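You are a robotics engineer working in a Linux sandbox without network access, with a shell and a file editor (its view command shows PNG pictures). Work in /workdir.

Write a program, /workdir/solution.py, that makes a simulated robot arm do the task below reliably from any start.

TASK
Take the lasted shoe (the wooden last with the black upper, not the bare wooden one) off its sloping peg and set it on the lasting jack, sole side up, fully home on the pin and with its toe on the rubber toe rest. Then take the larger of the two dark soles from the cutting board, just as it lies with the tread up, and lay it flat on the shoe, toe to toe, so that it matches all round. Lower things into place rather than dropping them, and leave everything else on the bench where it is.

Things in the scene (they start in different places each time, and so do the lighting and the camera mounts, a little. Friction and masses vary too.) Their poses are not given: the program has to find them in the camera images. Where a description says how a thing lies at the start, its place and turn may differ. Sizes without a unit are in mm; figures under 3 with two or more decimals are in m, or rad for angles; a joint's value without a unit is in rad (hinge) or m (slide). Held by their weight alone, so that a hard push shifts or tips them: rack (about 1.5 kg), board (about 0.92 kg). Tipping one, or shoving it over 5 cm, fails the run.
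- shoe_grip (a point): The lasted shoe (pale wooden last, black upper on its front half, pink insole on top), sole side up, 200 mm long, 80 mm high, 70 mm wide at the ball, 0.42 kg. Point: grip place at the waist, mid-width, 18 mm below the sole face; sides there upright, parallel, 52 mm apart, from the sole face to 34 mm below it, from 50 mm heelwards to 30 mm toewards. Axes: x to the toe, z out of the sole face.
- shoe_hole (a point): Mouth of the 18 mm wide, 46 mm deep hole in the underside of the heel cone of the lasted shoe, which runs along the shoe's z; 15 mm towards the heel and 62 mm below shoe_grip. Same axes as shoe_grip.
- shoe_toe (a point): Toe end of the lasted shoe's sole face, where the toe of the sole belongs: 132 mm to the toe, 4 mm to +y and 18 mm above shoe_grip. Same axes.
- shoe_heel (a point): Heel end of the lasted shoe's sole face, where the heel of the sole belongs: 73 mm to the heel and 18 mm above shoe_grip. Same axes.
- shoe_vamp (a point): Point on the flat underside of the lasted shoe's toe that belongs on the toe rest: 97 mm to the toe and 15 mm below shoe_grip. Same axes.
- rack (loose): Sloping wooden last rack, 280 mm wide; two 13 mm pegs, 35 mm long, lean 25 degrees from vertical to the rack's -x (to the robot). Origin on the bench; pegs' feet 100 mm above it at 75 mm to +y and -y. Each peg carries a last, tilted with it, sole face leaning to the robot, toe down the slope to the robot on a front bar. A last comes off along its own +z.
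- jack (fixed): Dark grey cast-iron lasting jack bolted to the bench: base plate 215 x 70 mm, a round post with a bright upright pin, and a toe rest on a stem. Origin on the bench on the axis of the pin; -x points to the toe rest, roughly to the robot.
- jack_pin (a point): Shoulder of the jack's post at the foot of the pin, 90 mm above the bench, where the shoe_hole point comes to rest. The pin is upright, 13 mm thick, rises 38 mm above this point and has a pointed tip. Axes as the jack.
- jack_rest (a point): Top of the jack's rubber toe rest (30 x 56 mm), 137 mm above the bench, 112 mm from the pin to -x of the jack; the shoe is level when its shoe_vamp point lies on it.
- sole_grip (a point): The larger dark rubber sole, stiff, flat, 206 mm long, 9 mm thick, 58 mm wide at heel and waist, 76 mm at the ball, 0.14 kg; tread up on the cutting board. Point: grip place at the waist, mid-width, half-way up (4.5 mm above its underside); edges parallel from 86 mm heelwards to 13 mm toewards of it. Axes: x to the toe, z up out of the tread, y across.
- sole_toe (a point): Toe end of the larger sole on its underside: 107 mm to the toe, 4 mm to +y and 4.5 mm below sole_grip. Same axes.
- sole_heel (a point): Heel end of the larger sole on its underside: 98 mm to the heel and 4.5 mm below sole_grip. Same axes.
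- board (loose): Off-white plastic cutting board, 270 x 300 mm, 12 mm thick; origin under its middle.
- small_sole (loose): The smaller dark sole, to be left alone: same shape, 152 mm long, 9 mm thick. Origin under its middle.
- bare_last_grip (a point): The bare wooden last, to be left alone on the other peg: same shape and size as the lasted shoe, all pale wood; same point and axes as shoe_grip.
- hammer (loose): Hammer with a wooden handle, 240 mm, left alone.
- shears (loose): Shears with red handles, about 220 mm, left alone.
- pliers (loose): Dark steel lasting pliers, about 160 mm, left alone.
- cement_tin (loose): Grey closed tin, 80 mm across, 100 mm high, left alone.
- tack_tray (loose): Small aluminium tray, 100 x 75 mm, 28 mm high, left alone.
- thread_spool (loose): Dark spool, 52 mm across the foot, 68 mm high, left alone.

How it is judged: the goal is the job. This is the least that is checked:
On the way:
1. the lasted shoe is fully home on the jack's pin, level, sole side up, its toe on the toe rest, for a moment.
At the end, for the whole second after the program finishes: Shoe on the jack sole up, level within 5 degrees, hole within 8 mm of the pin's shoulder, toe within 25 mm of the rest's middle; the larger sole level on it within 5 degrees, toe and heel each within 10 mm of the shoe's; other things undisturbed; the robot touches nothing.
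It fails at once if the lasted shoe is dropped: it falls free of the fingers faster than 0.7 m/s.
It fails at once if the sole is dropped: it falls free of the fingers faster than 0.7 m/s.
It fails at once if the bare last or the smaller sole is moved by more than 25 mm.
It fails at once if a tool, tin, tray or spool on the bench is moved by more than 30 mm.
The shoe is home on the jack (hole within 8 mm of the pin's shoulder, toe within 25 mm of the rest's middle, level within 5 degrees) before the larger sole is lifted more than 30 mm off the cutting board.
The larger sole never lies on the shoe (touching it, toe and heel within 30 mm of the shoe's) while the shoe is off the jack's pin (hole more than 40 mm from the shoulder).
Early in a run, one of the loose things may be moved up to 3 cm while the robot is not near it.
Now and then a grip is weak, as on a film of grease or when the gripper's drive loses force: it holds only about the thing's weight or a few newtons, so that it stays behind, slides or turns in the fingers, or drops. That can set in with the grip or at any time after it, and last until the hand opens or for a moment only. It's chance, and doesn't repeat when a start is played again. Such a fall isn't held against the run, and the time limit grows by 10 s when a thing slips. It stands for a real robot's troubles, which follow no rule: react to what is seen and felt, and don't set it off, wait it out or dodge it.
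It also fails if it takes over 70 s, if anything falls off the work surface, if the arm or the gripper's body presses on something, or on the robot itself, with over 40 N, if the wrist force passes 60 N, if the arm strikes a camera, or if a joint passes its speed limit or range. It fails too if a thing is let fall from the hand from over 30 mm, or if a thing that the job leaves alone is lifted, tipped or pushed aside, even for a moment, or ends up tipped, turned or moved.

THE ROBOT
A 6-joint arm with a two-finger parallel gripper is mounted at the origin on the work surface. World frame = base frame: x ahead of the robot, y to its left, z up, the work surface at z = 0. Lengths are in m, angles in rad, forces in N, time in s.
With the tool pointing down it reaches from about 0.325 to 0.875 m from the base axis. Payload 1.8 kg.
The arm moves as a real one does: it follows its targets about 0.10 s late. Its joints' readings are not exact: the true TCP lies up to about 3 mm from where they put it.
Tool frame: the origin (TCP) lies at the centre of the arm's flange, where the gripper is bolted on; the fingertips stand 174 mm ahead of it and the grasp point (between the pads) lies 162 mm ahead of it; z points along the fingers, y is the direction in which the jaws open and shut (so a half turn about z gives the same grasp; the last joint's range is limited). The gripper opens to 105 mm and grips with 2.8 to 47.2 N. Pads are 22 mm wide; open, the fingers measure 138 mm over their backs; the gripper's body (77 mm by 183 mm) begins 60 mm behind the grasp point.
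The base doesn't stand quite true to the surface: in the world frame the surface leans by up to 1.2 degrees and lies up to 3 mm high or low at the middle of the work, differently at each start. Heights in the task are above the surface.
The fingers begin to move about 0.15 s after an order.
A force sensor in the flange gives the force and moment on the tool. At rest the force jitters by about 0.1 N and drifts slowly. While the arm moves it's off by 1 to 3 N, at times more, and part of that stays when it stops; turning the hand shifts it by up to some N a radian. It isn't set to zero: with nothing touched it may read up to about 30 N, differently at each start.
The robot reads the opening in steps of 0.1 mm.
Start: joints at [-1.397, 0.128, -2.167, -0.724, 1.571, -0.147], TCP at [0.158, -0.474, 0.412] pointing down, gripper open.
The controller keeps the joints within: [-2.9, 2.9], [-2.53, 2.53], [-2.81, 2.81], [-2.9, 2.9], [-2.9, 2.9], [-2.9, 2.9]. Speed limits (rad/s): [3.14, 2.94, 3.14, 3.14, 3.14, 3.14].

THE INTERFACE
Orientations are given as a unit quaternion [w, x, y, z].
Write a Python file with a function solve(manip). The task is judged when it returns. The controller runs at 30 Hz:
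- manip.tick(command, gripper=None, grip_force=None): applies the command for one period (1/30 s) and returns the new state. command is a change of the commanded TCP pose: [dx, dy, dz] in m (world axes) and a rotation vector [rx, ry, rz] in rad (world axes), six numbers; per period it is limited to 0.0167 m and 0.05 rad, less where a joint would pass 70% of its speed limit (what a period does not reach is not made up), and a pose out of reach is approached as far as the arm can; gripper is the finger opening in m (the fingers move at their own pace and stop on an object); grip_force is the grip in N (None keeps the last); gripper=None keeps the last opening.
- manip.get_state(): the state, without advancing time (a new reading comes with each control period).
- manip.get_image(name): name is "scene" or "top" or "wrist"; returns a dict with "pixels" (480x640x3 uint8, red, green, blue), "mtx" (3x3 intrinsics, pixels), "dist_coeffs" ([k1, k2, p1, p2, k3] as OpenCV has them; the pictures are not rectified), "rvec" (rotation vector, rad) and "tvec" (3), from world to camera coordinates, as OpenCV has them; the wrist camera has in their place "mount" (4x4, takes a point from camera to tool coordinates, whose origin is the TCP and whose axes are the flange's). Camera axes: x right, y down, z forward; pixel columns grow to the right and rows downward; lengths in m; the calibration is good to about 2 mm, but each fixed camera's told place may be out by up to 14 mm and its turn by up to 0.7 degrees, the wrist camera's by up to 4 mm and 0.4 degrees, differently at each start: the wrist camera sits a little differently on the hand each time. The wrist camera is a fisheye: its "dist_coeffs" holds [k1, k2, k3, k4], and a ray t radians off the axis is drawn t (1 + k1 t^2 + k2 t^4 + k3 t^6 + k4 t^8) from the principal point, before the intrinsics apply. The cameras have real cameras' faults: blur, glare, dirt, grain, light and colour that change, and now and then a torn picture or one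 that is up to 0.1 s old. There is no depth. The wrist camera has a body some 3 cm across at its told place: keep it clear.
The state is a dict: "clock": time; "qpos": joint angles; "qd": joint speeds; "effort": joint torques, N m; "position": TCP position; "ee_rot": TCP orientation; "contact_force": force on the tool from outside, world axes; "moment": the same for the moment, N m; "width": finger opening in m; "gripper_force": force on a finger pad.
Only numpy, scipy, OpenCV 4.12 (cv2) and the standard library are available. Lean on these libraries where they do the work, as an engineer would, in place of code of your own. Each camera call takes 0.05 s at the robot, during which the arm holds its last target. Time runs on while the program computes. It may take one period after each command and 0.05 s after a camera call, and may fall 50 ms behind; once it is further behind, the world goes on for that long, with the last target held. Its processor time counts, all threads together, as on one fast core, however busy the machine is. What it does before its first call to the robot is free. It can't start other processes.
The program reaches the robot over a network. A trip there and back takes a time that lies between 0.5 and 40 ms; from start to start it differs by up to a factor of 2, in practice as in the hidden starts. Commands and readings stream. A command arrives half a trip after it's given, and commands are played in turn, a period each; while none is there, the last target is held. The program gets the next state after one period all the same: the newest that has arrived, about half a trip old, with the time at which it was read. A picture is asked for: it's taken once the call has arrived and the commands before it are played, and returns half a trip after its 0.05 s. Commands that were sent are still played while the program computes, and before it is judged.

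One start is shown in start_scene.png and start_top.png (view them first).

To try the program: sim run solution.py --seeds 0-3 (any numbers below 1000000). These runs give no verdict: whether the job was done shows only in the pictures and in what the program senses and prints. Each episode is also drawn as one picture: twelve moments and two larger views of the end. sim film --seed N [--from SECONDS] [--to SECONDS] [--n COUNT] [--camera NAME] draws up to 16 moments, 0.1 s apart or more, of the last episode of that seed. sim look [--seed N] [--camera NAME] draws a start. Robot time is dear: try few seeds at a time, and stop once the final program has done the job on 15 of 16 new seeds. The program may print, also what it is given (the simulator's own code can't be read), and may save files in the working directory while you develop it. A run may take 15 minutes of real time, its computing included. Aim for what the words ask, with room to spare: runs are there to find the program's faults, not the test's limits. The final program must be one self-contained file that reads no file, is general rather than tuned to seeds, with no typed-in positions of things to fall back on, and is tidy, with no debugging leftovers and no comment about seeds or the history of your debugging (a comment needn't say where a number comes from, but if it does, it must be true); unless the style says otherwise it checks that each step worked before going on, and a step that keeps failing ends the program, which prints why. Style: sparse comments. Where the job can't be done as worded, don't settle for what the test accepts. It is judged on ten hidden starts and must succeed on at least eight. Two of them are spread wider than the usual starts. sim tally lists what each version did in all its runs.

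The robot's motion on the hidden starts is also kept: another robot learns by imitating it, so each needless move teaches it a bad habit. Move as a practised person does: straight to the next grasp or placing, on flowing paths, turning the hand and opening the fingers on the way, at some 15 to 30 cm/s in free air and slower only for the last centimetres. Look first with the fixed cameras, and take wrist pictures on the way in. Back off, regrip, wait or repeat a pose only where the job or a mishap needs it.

View /workdir/start_scene.png

View /workdir/start_top.png

```bash
cd /workdir; ls -la; sim --help; sim run --help; sim look --help; sim film --help; nproc; python3 -c "import numpy, scipy, cv2; print(numpy.__version__, scipy.__version__, cv2.__version__)"; python3 -c "import matplotlib"
```

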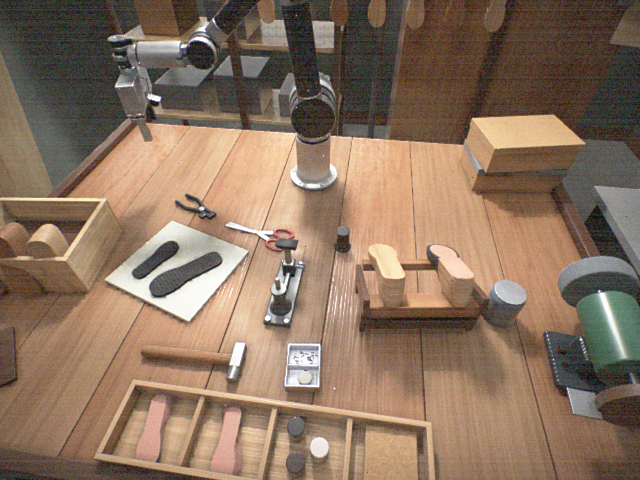

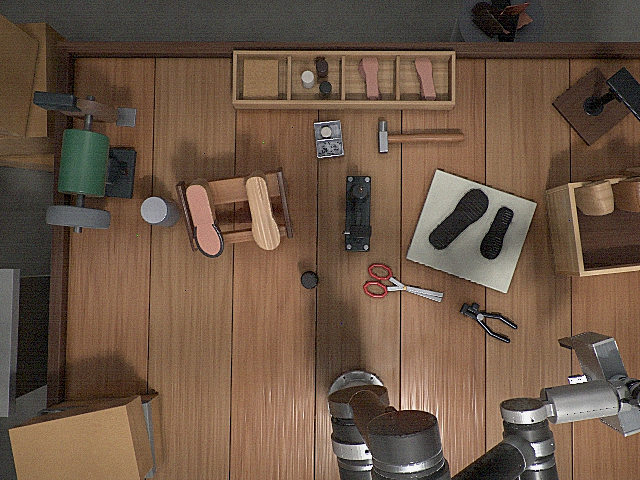

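```text
total 1248
drwxr-xr-x  3 agent agent   4096 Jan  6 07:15 .
drwxr-xr-x 23 root  root    4096 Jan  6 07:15 ..
drwxr-xr-x  2 agent agent   4096 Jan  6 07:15 pics
-rw-r--r--  1 agent agent 605825 Jan  1  1970 start_scene.png
-rw-r--r--  1 agent agent 658304 Jan  1  1970 start_top.png
usage: sim [-h] {run,look,film,tally} ...

positional arguments:
  {run,look,film,tally}

options:
  -h, --help            show this help message and exit
usage: sim run [-h] [--seeds SEEDS] [--film] program

positional arguments:
  program

options:
  -h, --help     show this help message and exit
  --seeds SEEDS
  --film
usage: sim look [-h] [--seed SEED] [--camera CAMERA]

options:
  -h, --help       show this help message and exit
  --seed SEED
  --camera CAMERA
usage: sim film [-h] [--seed SEED] [--from START] [--to STOP] [--n N]
                [--camera CAMERA]

options:
  -h, --help       show this help message and exit
  --seed SEED
  --from START
  --to STOP
  --n N
  --camera CAMERA
4
2.3.5 1.16.1 4.12.0
Traceback (most recent call last):
  File "<string>", line 1, in <module>
    import matplotlib
ModuleNotFoundError: No module named 'matplotlib'
```

```bash
cd /workdir; mkdir -p d; cat > cap.py <<'E'
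import numpy as np, cv2, pickle, time, os, glob
def solve(manip):
    s=manip.get_state()
    out={'state':s}
    for n in ('top','scene','wrist'):
        out[n]=[manip.get_image(n) for _ in range(2)]
    k=len(glob.glob('/workdir/d/cap*.pkl'))
    pickle.dump(out,open('/workdir/d/cap%d.pkl'%k,'wb'))
    print(k,s)
    for n in ('top','scene','wrist'):
        print(n,{a:b for a,b in out[n][0].items() if a!='pixels'})
E
time sim run cap.py --seeds 0-0; ls d pics; time sim look --seed 1 --camera top
```

```text
seed 0: ran (1.63 s)
  peaks (forces smoothed over 0.04 s; joint_speed as a share of its limit): {'wrist_N': 0.01, 'joint_speed': 0.0}
  printed:
    0 {'clock': 0.0, 'qpos': array([-1.39669822,  0.12879695, -2.16789875, -0.72374125,  1.57080215,
           -0.14670302]), 'qd': array([ 0.00126759, -0.00076261, -0.00307279, -0.00173074, -0.00271473,
           -0.00047977]), 'effort': array([-8.52044127e-02, -2.52191207e+01,  1.93880233e+01, -3.29646592e+00,
           -4.60055569e-03,  1.68258202e-03]), 'position': array([ 0.15763962, -0.47428926,  0.41158434]), 'ee_rot': array([-7.54575067e-04,  8.10964051e-01, -5.85094986e-01, -7.71361728e-04]), 'contact_force': array([  6.5281581 ,  12.48395516, -20.90659487]), 'moment': array([ 0.41353284, -0.02271185,  0.11611007]), 'gripper_force': 0.0, 'width': 0.105376}
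    top {'mtx': array([[461.39333333,   0.        , 319.5       ],
           [  0.        , 461.39333333, 239.5       ],
           [  0.        ,   0.        ,   1.        ]]), 'dist_coeffs': array([-0.,  0.,  0.,  0.,  0.]), 'rvec': array([ 2.17133372, -2.20049315,  0.0566069 ]), 'tvec': array([0.09861175, 0.47550625, 1.27849164])}
    scene {'mtx': array([[367.68,   0.  , 319.5 ],
           [  0.  , 367.68, 239.5 ],
           [  0.  ,   0.  ,   1.  ]]), 'dist_coeffs': array([0., 0., 0., 0., 0.]), 'rvec': array([ 1.69209081,  1.87510034, -0.71808713]), 'tvec': array([-0.06703567, -0.24086926,  1.37236346])}
    wrist {'mtx': array([[247.508,   0.   , 319.156],
           [  0.   , 247.568, 237.292],
           [  0.   ,   0.   ,   1.   ]]), 'dist_coeffs': array([-0.02238,  0.00092, -0.00021, -0.00045]), 'mount': array([[ 8.51301573e-04, -9.66308967e-01, -2.57383481e-01,
             7.00443732e-02],
           [ 9.99999637e-01,  8.17313349e-04,  2.39036504e-04,
             1.68903065e-02],
           [-2.06201628e-05, -2.57383591e-01,  9.66309312e-01,
             2.11616591e-02],
           [ 0.00000000e+00,  0.00000000e+00,  0.00000000e+00,
             1.00000000e+00]])}
1 run
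d:
cap0.pkl

pics:
picture: /workdir/pics/look_1.png

real	0m7.224s
user	0m0.028s
sys	0m0.016s

real	0m3.813s
user	0m0.033s
sys	0m0.009s
```

```bash
cd /workdir; sed -i '/print(n/d;/for n in (.top.,.scene.,.wrist.):$/{x;s/^/x/;/xx/{x;d};x}' cap.py; sed -i 's/print(k,s)/print(k)/' cap.py; cat cap.py; time sim run cap.py --seeds 1-11; cat > mos.py <<'E'
import pickle,cv2,numpy as np
C=[pickle.load(open(f'd/cap{k}.pkl','rb')) for k in range(12)]
for n in('top','scene'):
  for h in range(2):
    ims=[c[n][0]['pixels'][...,::-1] for c in C[6*h:6*h+6]]
    cv2.imwrite(f'pics/m_{n}{h}.png',np.vstack([np.hstack(ims[i:i+3]) for i in (0,3)]))
cv2.imwrite('pics/w.png',C[0]['wrist'][0]['pixels'][...,::-1])
for c in C:
  for n in ('top','scene'):
    i=c[n][0];R=cv2.Rodrigues(i['rvec'])[0];print(n,(-R.T@i['tvec']).round(3),i['mtx'][0,0],i['dist_coeffs'],end=' ')
  print()
E
python3 mos.py
```

```text
import numpy as np, cv2, pickle, time, os, glob
def solve(manip):
    s=manip.get_state()
    out={'state':s}
    for n in ('top','scene','wrist'):
        out[n]=[manip.get_image(n) for _ in range(2)]
    k=len(glob.glob('/workdir/d/cap*.pkl'))
    pickle.dump(out,open('/workdir/d/cap%d.pkl'%k,'wb'))
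    print(k)
seed 1: ran (1.63 s)
  peaks (forces smoothed over 0.04 s; joint_speed as a share of its limit): {'wrist_N': 0.01, 'joint_speed': 0.0}
  printed:
    1
seed 2: ran (1.64 s)
  peaks (forces smoothed over 0.04 s; joint_speed as a share of its limit): {'wrist_N': 0.01, 'joint_speed': 0.0}
  printed:
    4
seed 3: ran (1.64 s)
  peaks (forces smoothed over 0.04 s; joint_speed as a share of its limit): {'wrist_N': 0.01, 'joint_speed': 0.0}
  printed:
    3
seed 4: ran (1.63 s)
  peaks (forces smoothed over 0.04 s; joint_speed as a share of its limit): {'wrist_N': 0.01, 'joint_speed': 0.0}
  printed:
    2
seed 5: ran (1.62 s)
  peaks (forces smoothed over 0.04 s; joint_speed as a share of its limit): {'wrist_N': 0.01, 'joint_speed': 0.0}
  printed:
    5
seed 6: ran (1.62 s)
  peaks (forces smoothed over 0.04 s; joint_speed as a share of its limit): {'wrist_N': 0.02, 'joint_speed': 0.0}
  printed:
    6
seed 7: ran (1.63 s)
  peaks (forces smoothed over 0.04 s; joint_speed as a share of its limit): {'wrist_N': 0.01, 'joint_speed': 0.0}
  printed:
    7
seed 8: ran (1.64 s)
  peaks (forces smoothed over 0.04 s; joint_speed as a share of its limit): {'wrist_N': 0.01, 'joint_speed': 0.0}
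  printed:
    8
seed 9: ran (1.63 s)
  peaks (forces smoothed over 0.04 s; joint_speed as a share of its limit): {'wrist_N': 0.01, 'joint_speed': 0.0}
  printed:
    9
seed 10: ran (1.63 s)
  peaks (forces smoothed over 0.04 s; joint_speed as a share of its limit): {'wrist_N': 0.01, 'joint_speed': 0.0}
  printed:
    11
seed 11: ran (1.64 s)
  peaks (forces smoothed over 0.04 s; joint_speed as a share of its limit): {'wrist_N': 0.01, 'joint_speed': 0.0}
  printed:
    10
11 run
top [0.398 0.081 1.306] 461.3933333333333 [-0.  0.  0.  0.  0.] scene [1.104 0.152 0.839] 367.67999999999995 [0. 0. 0. 0. 0.] 
top [0.392 0.11  1.319] 461.3933333333333 [-0.  0.  0.  0.  0.] scene [1.123 0.143 0.779] 367.67999999999995 [0. 0. 0. 0. 0.] 
top [0.388 0.099 1.322] 461.3933333333333 [-0.  0.  0.  0.  0.] scene [1.129 0.186 0.817] 367.67999999999995 [0. 0. 0. 0. 0.] 
top [0.374 0.098 1.328] 461.3933333333333 [-0.  0.  0.  0.  0.] scene [1.106 0.155 0.827] 367.67999999999995 [0. 0. 0. 0. 0.] 
top [0.384 0.104 1.332] 461.3933333333333 [-0.  0.  0.  0.  0.] scene [1.118 0.162 0.816] 367.67999999999995 [0. 0. 0. 0. 0.] 
top [0.385 0.096 1.307] 461.3933333333333 [-0.  0.  0.  0.  0.] scene [1.114 0.14  0.818] 367.67999999999995 [0. 0. 0. 0. 0.] 
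top [0.427 0.09  1.319] 461.3933333333333 [-0.  0.  0.  0.  0.] scene [1.119 0.159 0.821] 367.67999999999995 [0. 0. 0. 0. 0.] 
top [0.353 0.074 1.304] 461.3933333333333 [-0.  0.  0.  0.  0.] scene [1.088 0.138 0.8  ] 367.67999999999995 [0. 0. 0. 0. 0.] 
top [0.415 0.113 1.321] 461.3933333333333 [-0.  0.  0.  0.  0.] scene [1.147 0.166 0.786] 367.67999999999995 [0. 0. 0. 0. 0.] 
top [0.407 0.12  1.327] 461.3933333333333 [-0.  0.  0.  0.  0.] scene [1.117 0.178 0.795] 367.67999999999995 [0. 0. 0. 0. 0.] 
top [0.366 0.107 1.329] 461.3933333333333 [-0.  0.  0.  0.  0.] scene [1.091 0.185 0.817] 367.67999999999995 [0. 0. 0. 0. 0.] 
top [0.43  0.082 1.332] 461.3933333333333 [-0.  0.  0.  0.  0.] scene [1.118 0.167 0.811] 367.67999999999995 [0. 0. 0. 0. 0.] 

real	0m24.487s
user	0m0.030s
sys	0m0.008s
```

View /workdir/pics/m_top0.png

View /workdir/pics/m_top1.png

View /workdir/pics/m_scene0.png

View /workdir/pics/w.png

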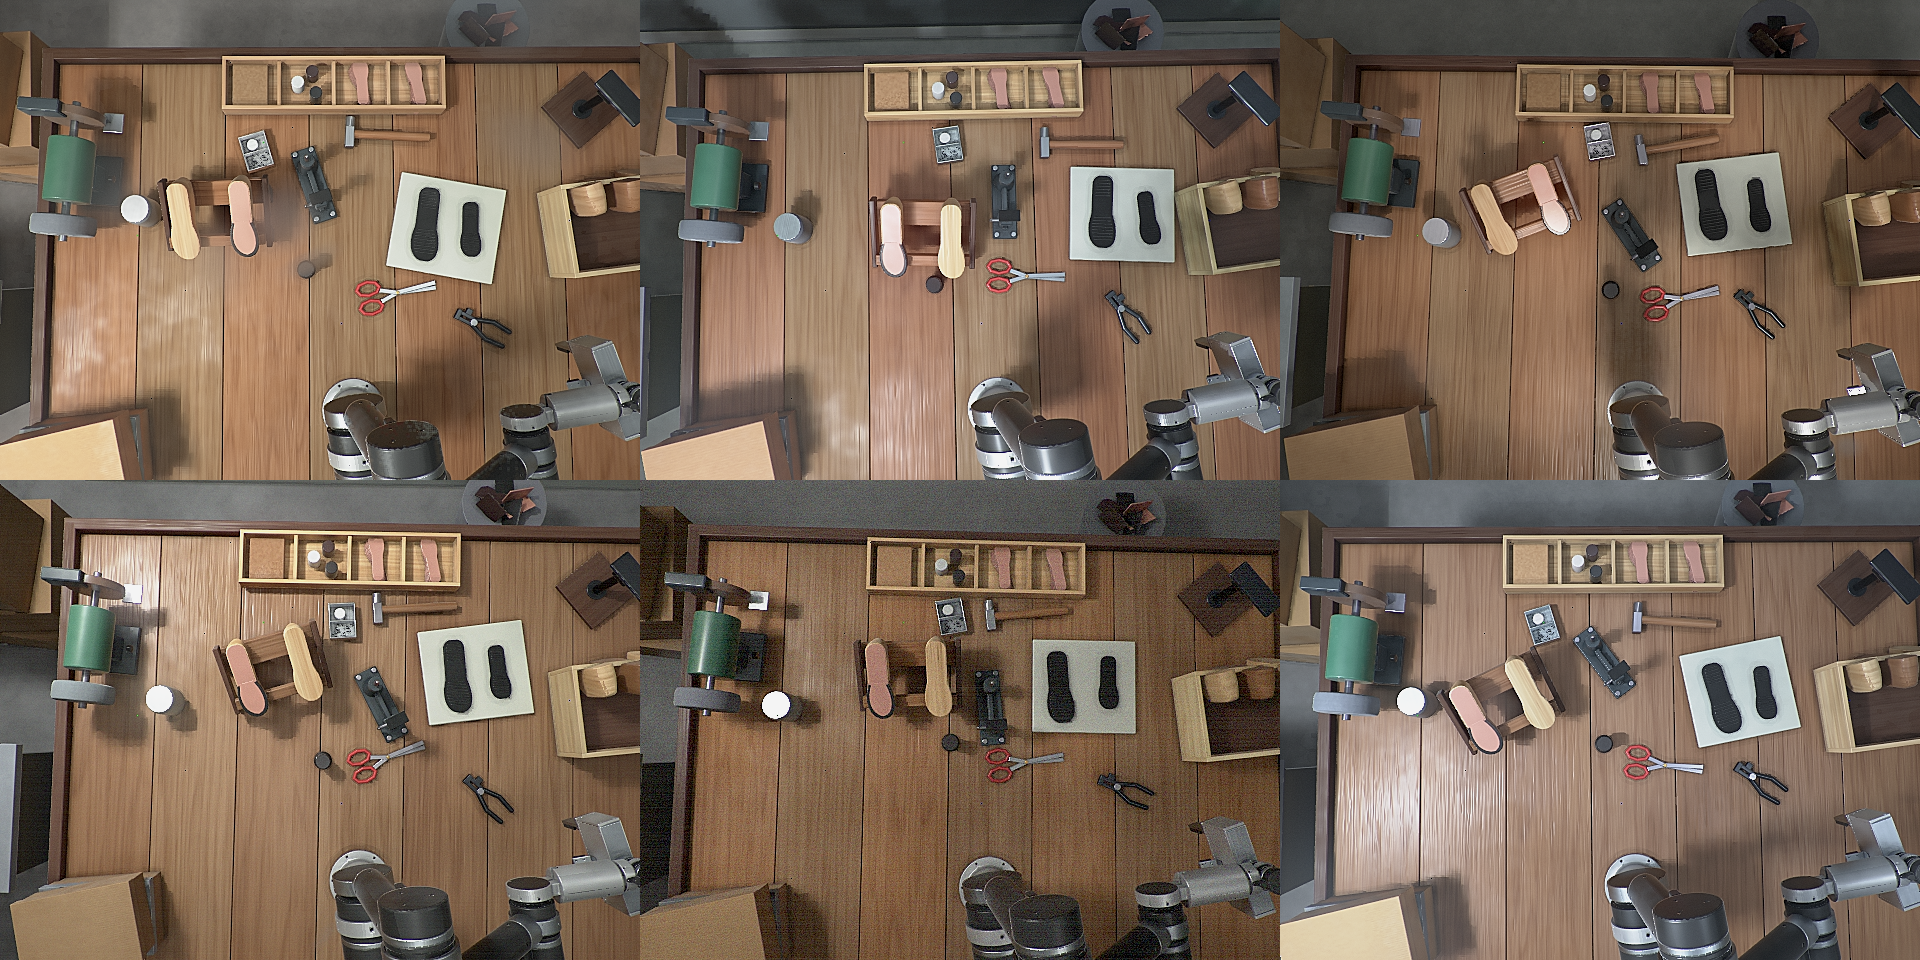

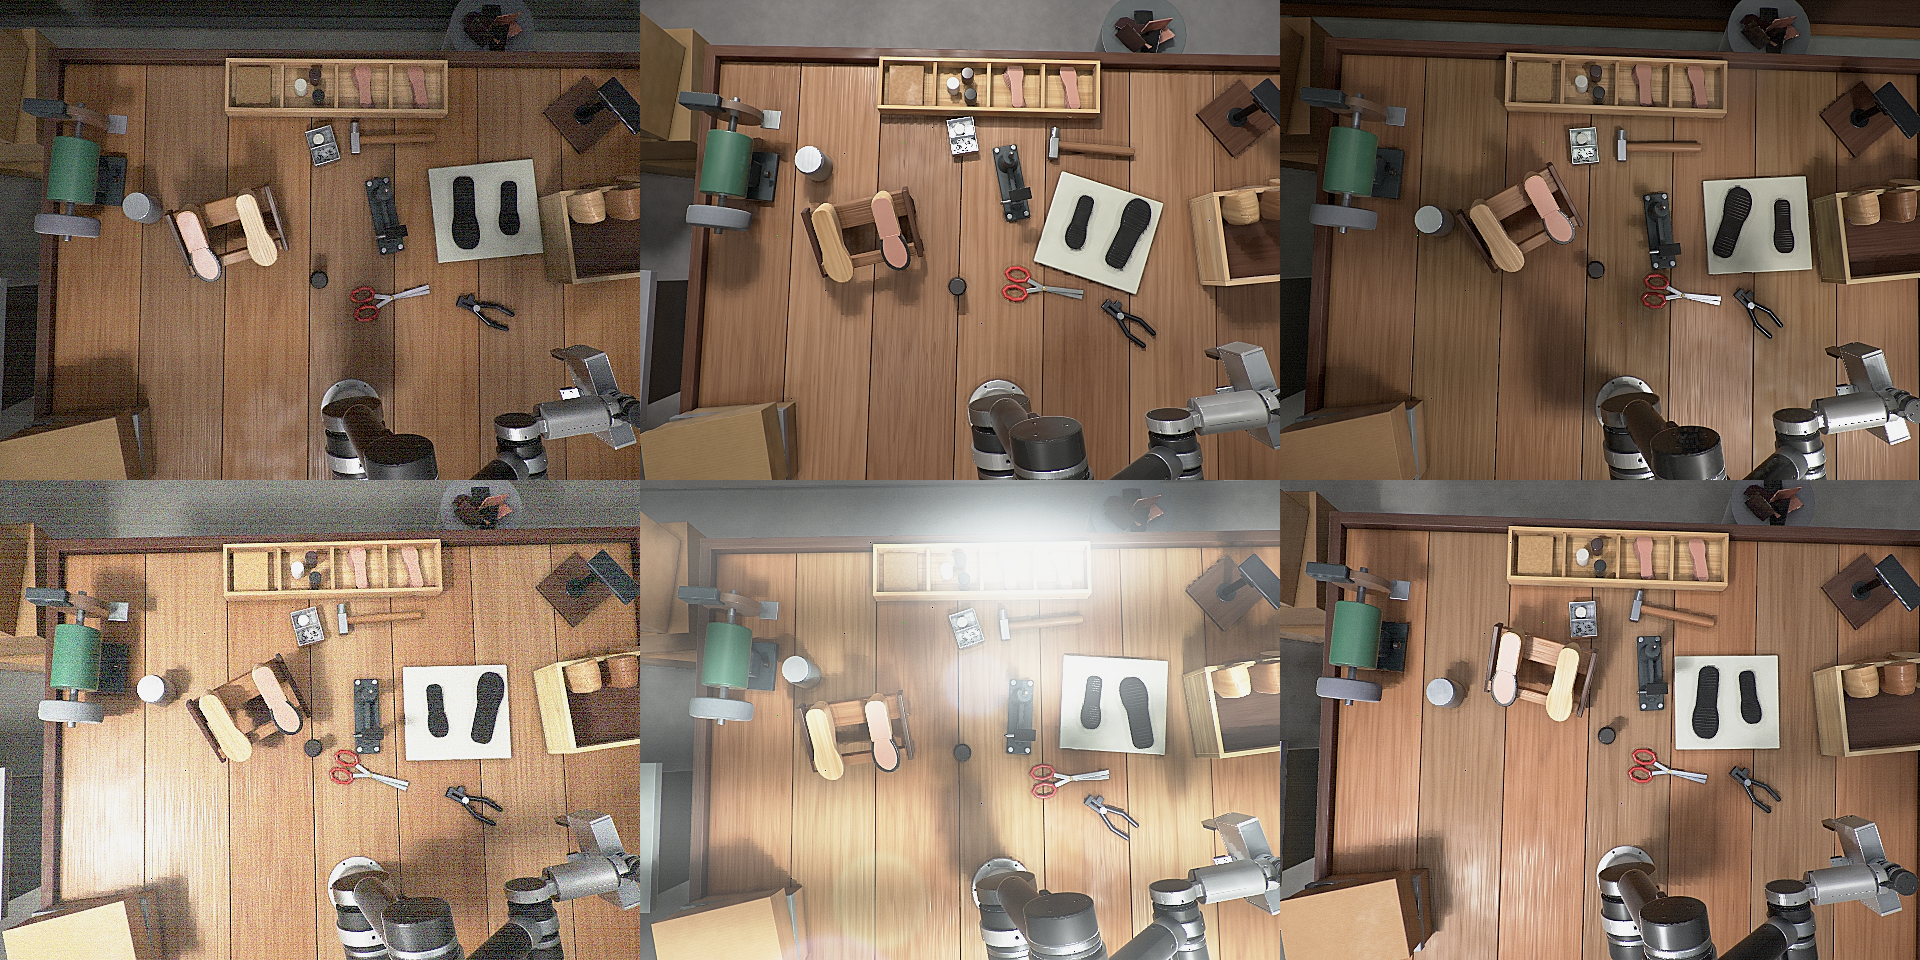

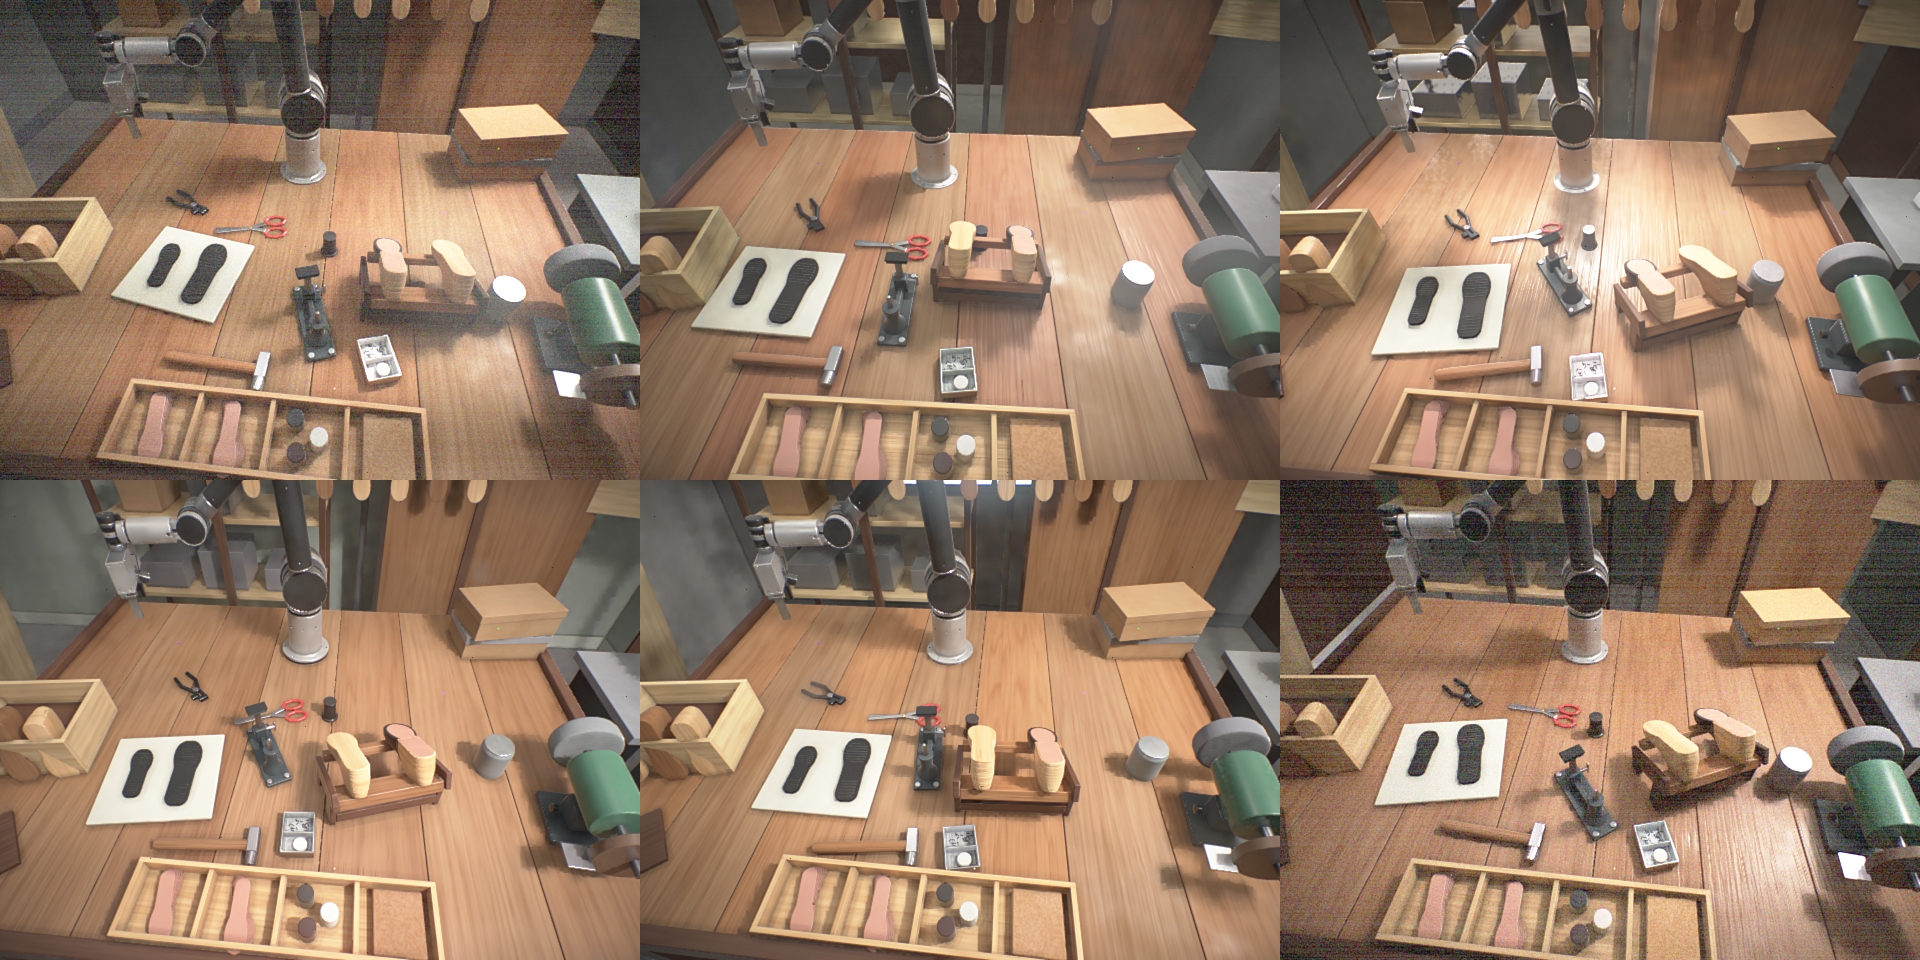

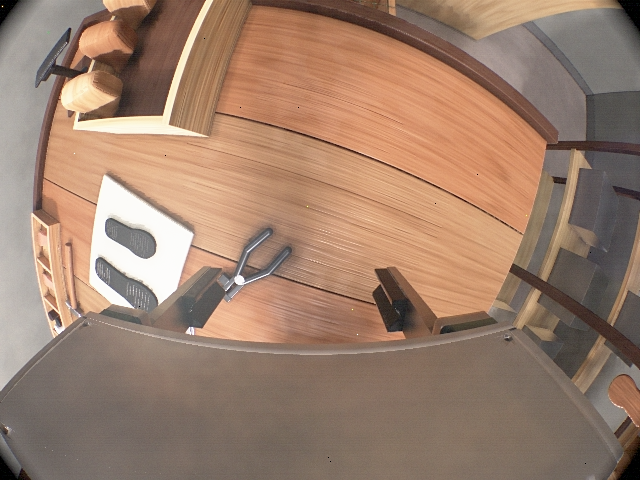

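```bash
cd /workdir; cat > u.py <<'E'
import pickle,cv2,numpy as np
def bp(im,uv,z):
    R=cv2.Rodrigues(im['rvec'])[0];c=-R.T@im['tvec'];d=R.T@np.linalg.inv(im['mtx'])@[*uv,1];return c+d*(z-c[2])/d[2]
E
python3 -c "
from u import *
c=pickle.load(open('d/cap0.pkl','rb'));t=c['top'][0]
for n,uv,z in [('heel',(238,181),.21),('toe',(246,257),.12),('pin',(307,165),.09),('rest',(318,196),.137),('sh',(429,187),.02),('st',(425,262),.02),('base',(350,405),0.01)]: print(n,bp(t,uv,z).round(3))
cv2.imwrite('pics/z.png',cv2.resize(t['pixels'][120:300,140:520,::-1],None,fx=4,fy=4,interpolation=cv2.INTER_CUBIC))
"; sim look --seed 0 --camera foo
```

View /workdir/pics/z.png

```text
heel [0.608 0.284 0.21 ]
toe [0.428 0.281 0.12 ]
pin [0.672 0.122 0.09 ]
rest [0.581 0.094 0.137]
sh [ 0.62  -0.217  0.02 ]
st [ 0.41 -0.2   0.02]
base [0.02  0.014 0.01 ]
refused: cameras: scene, top, wrist
```

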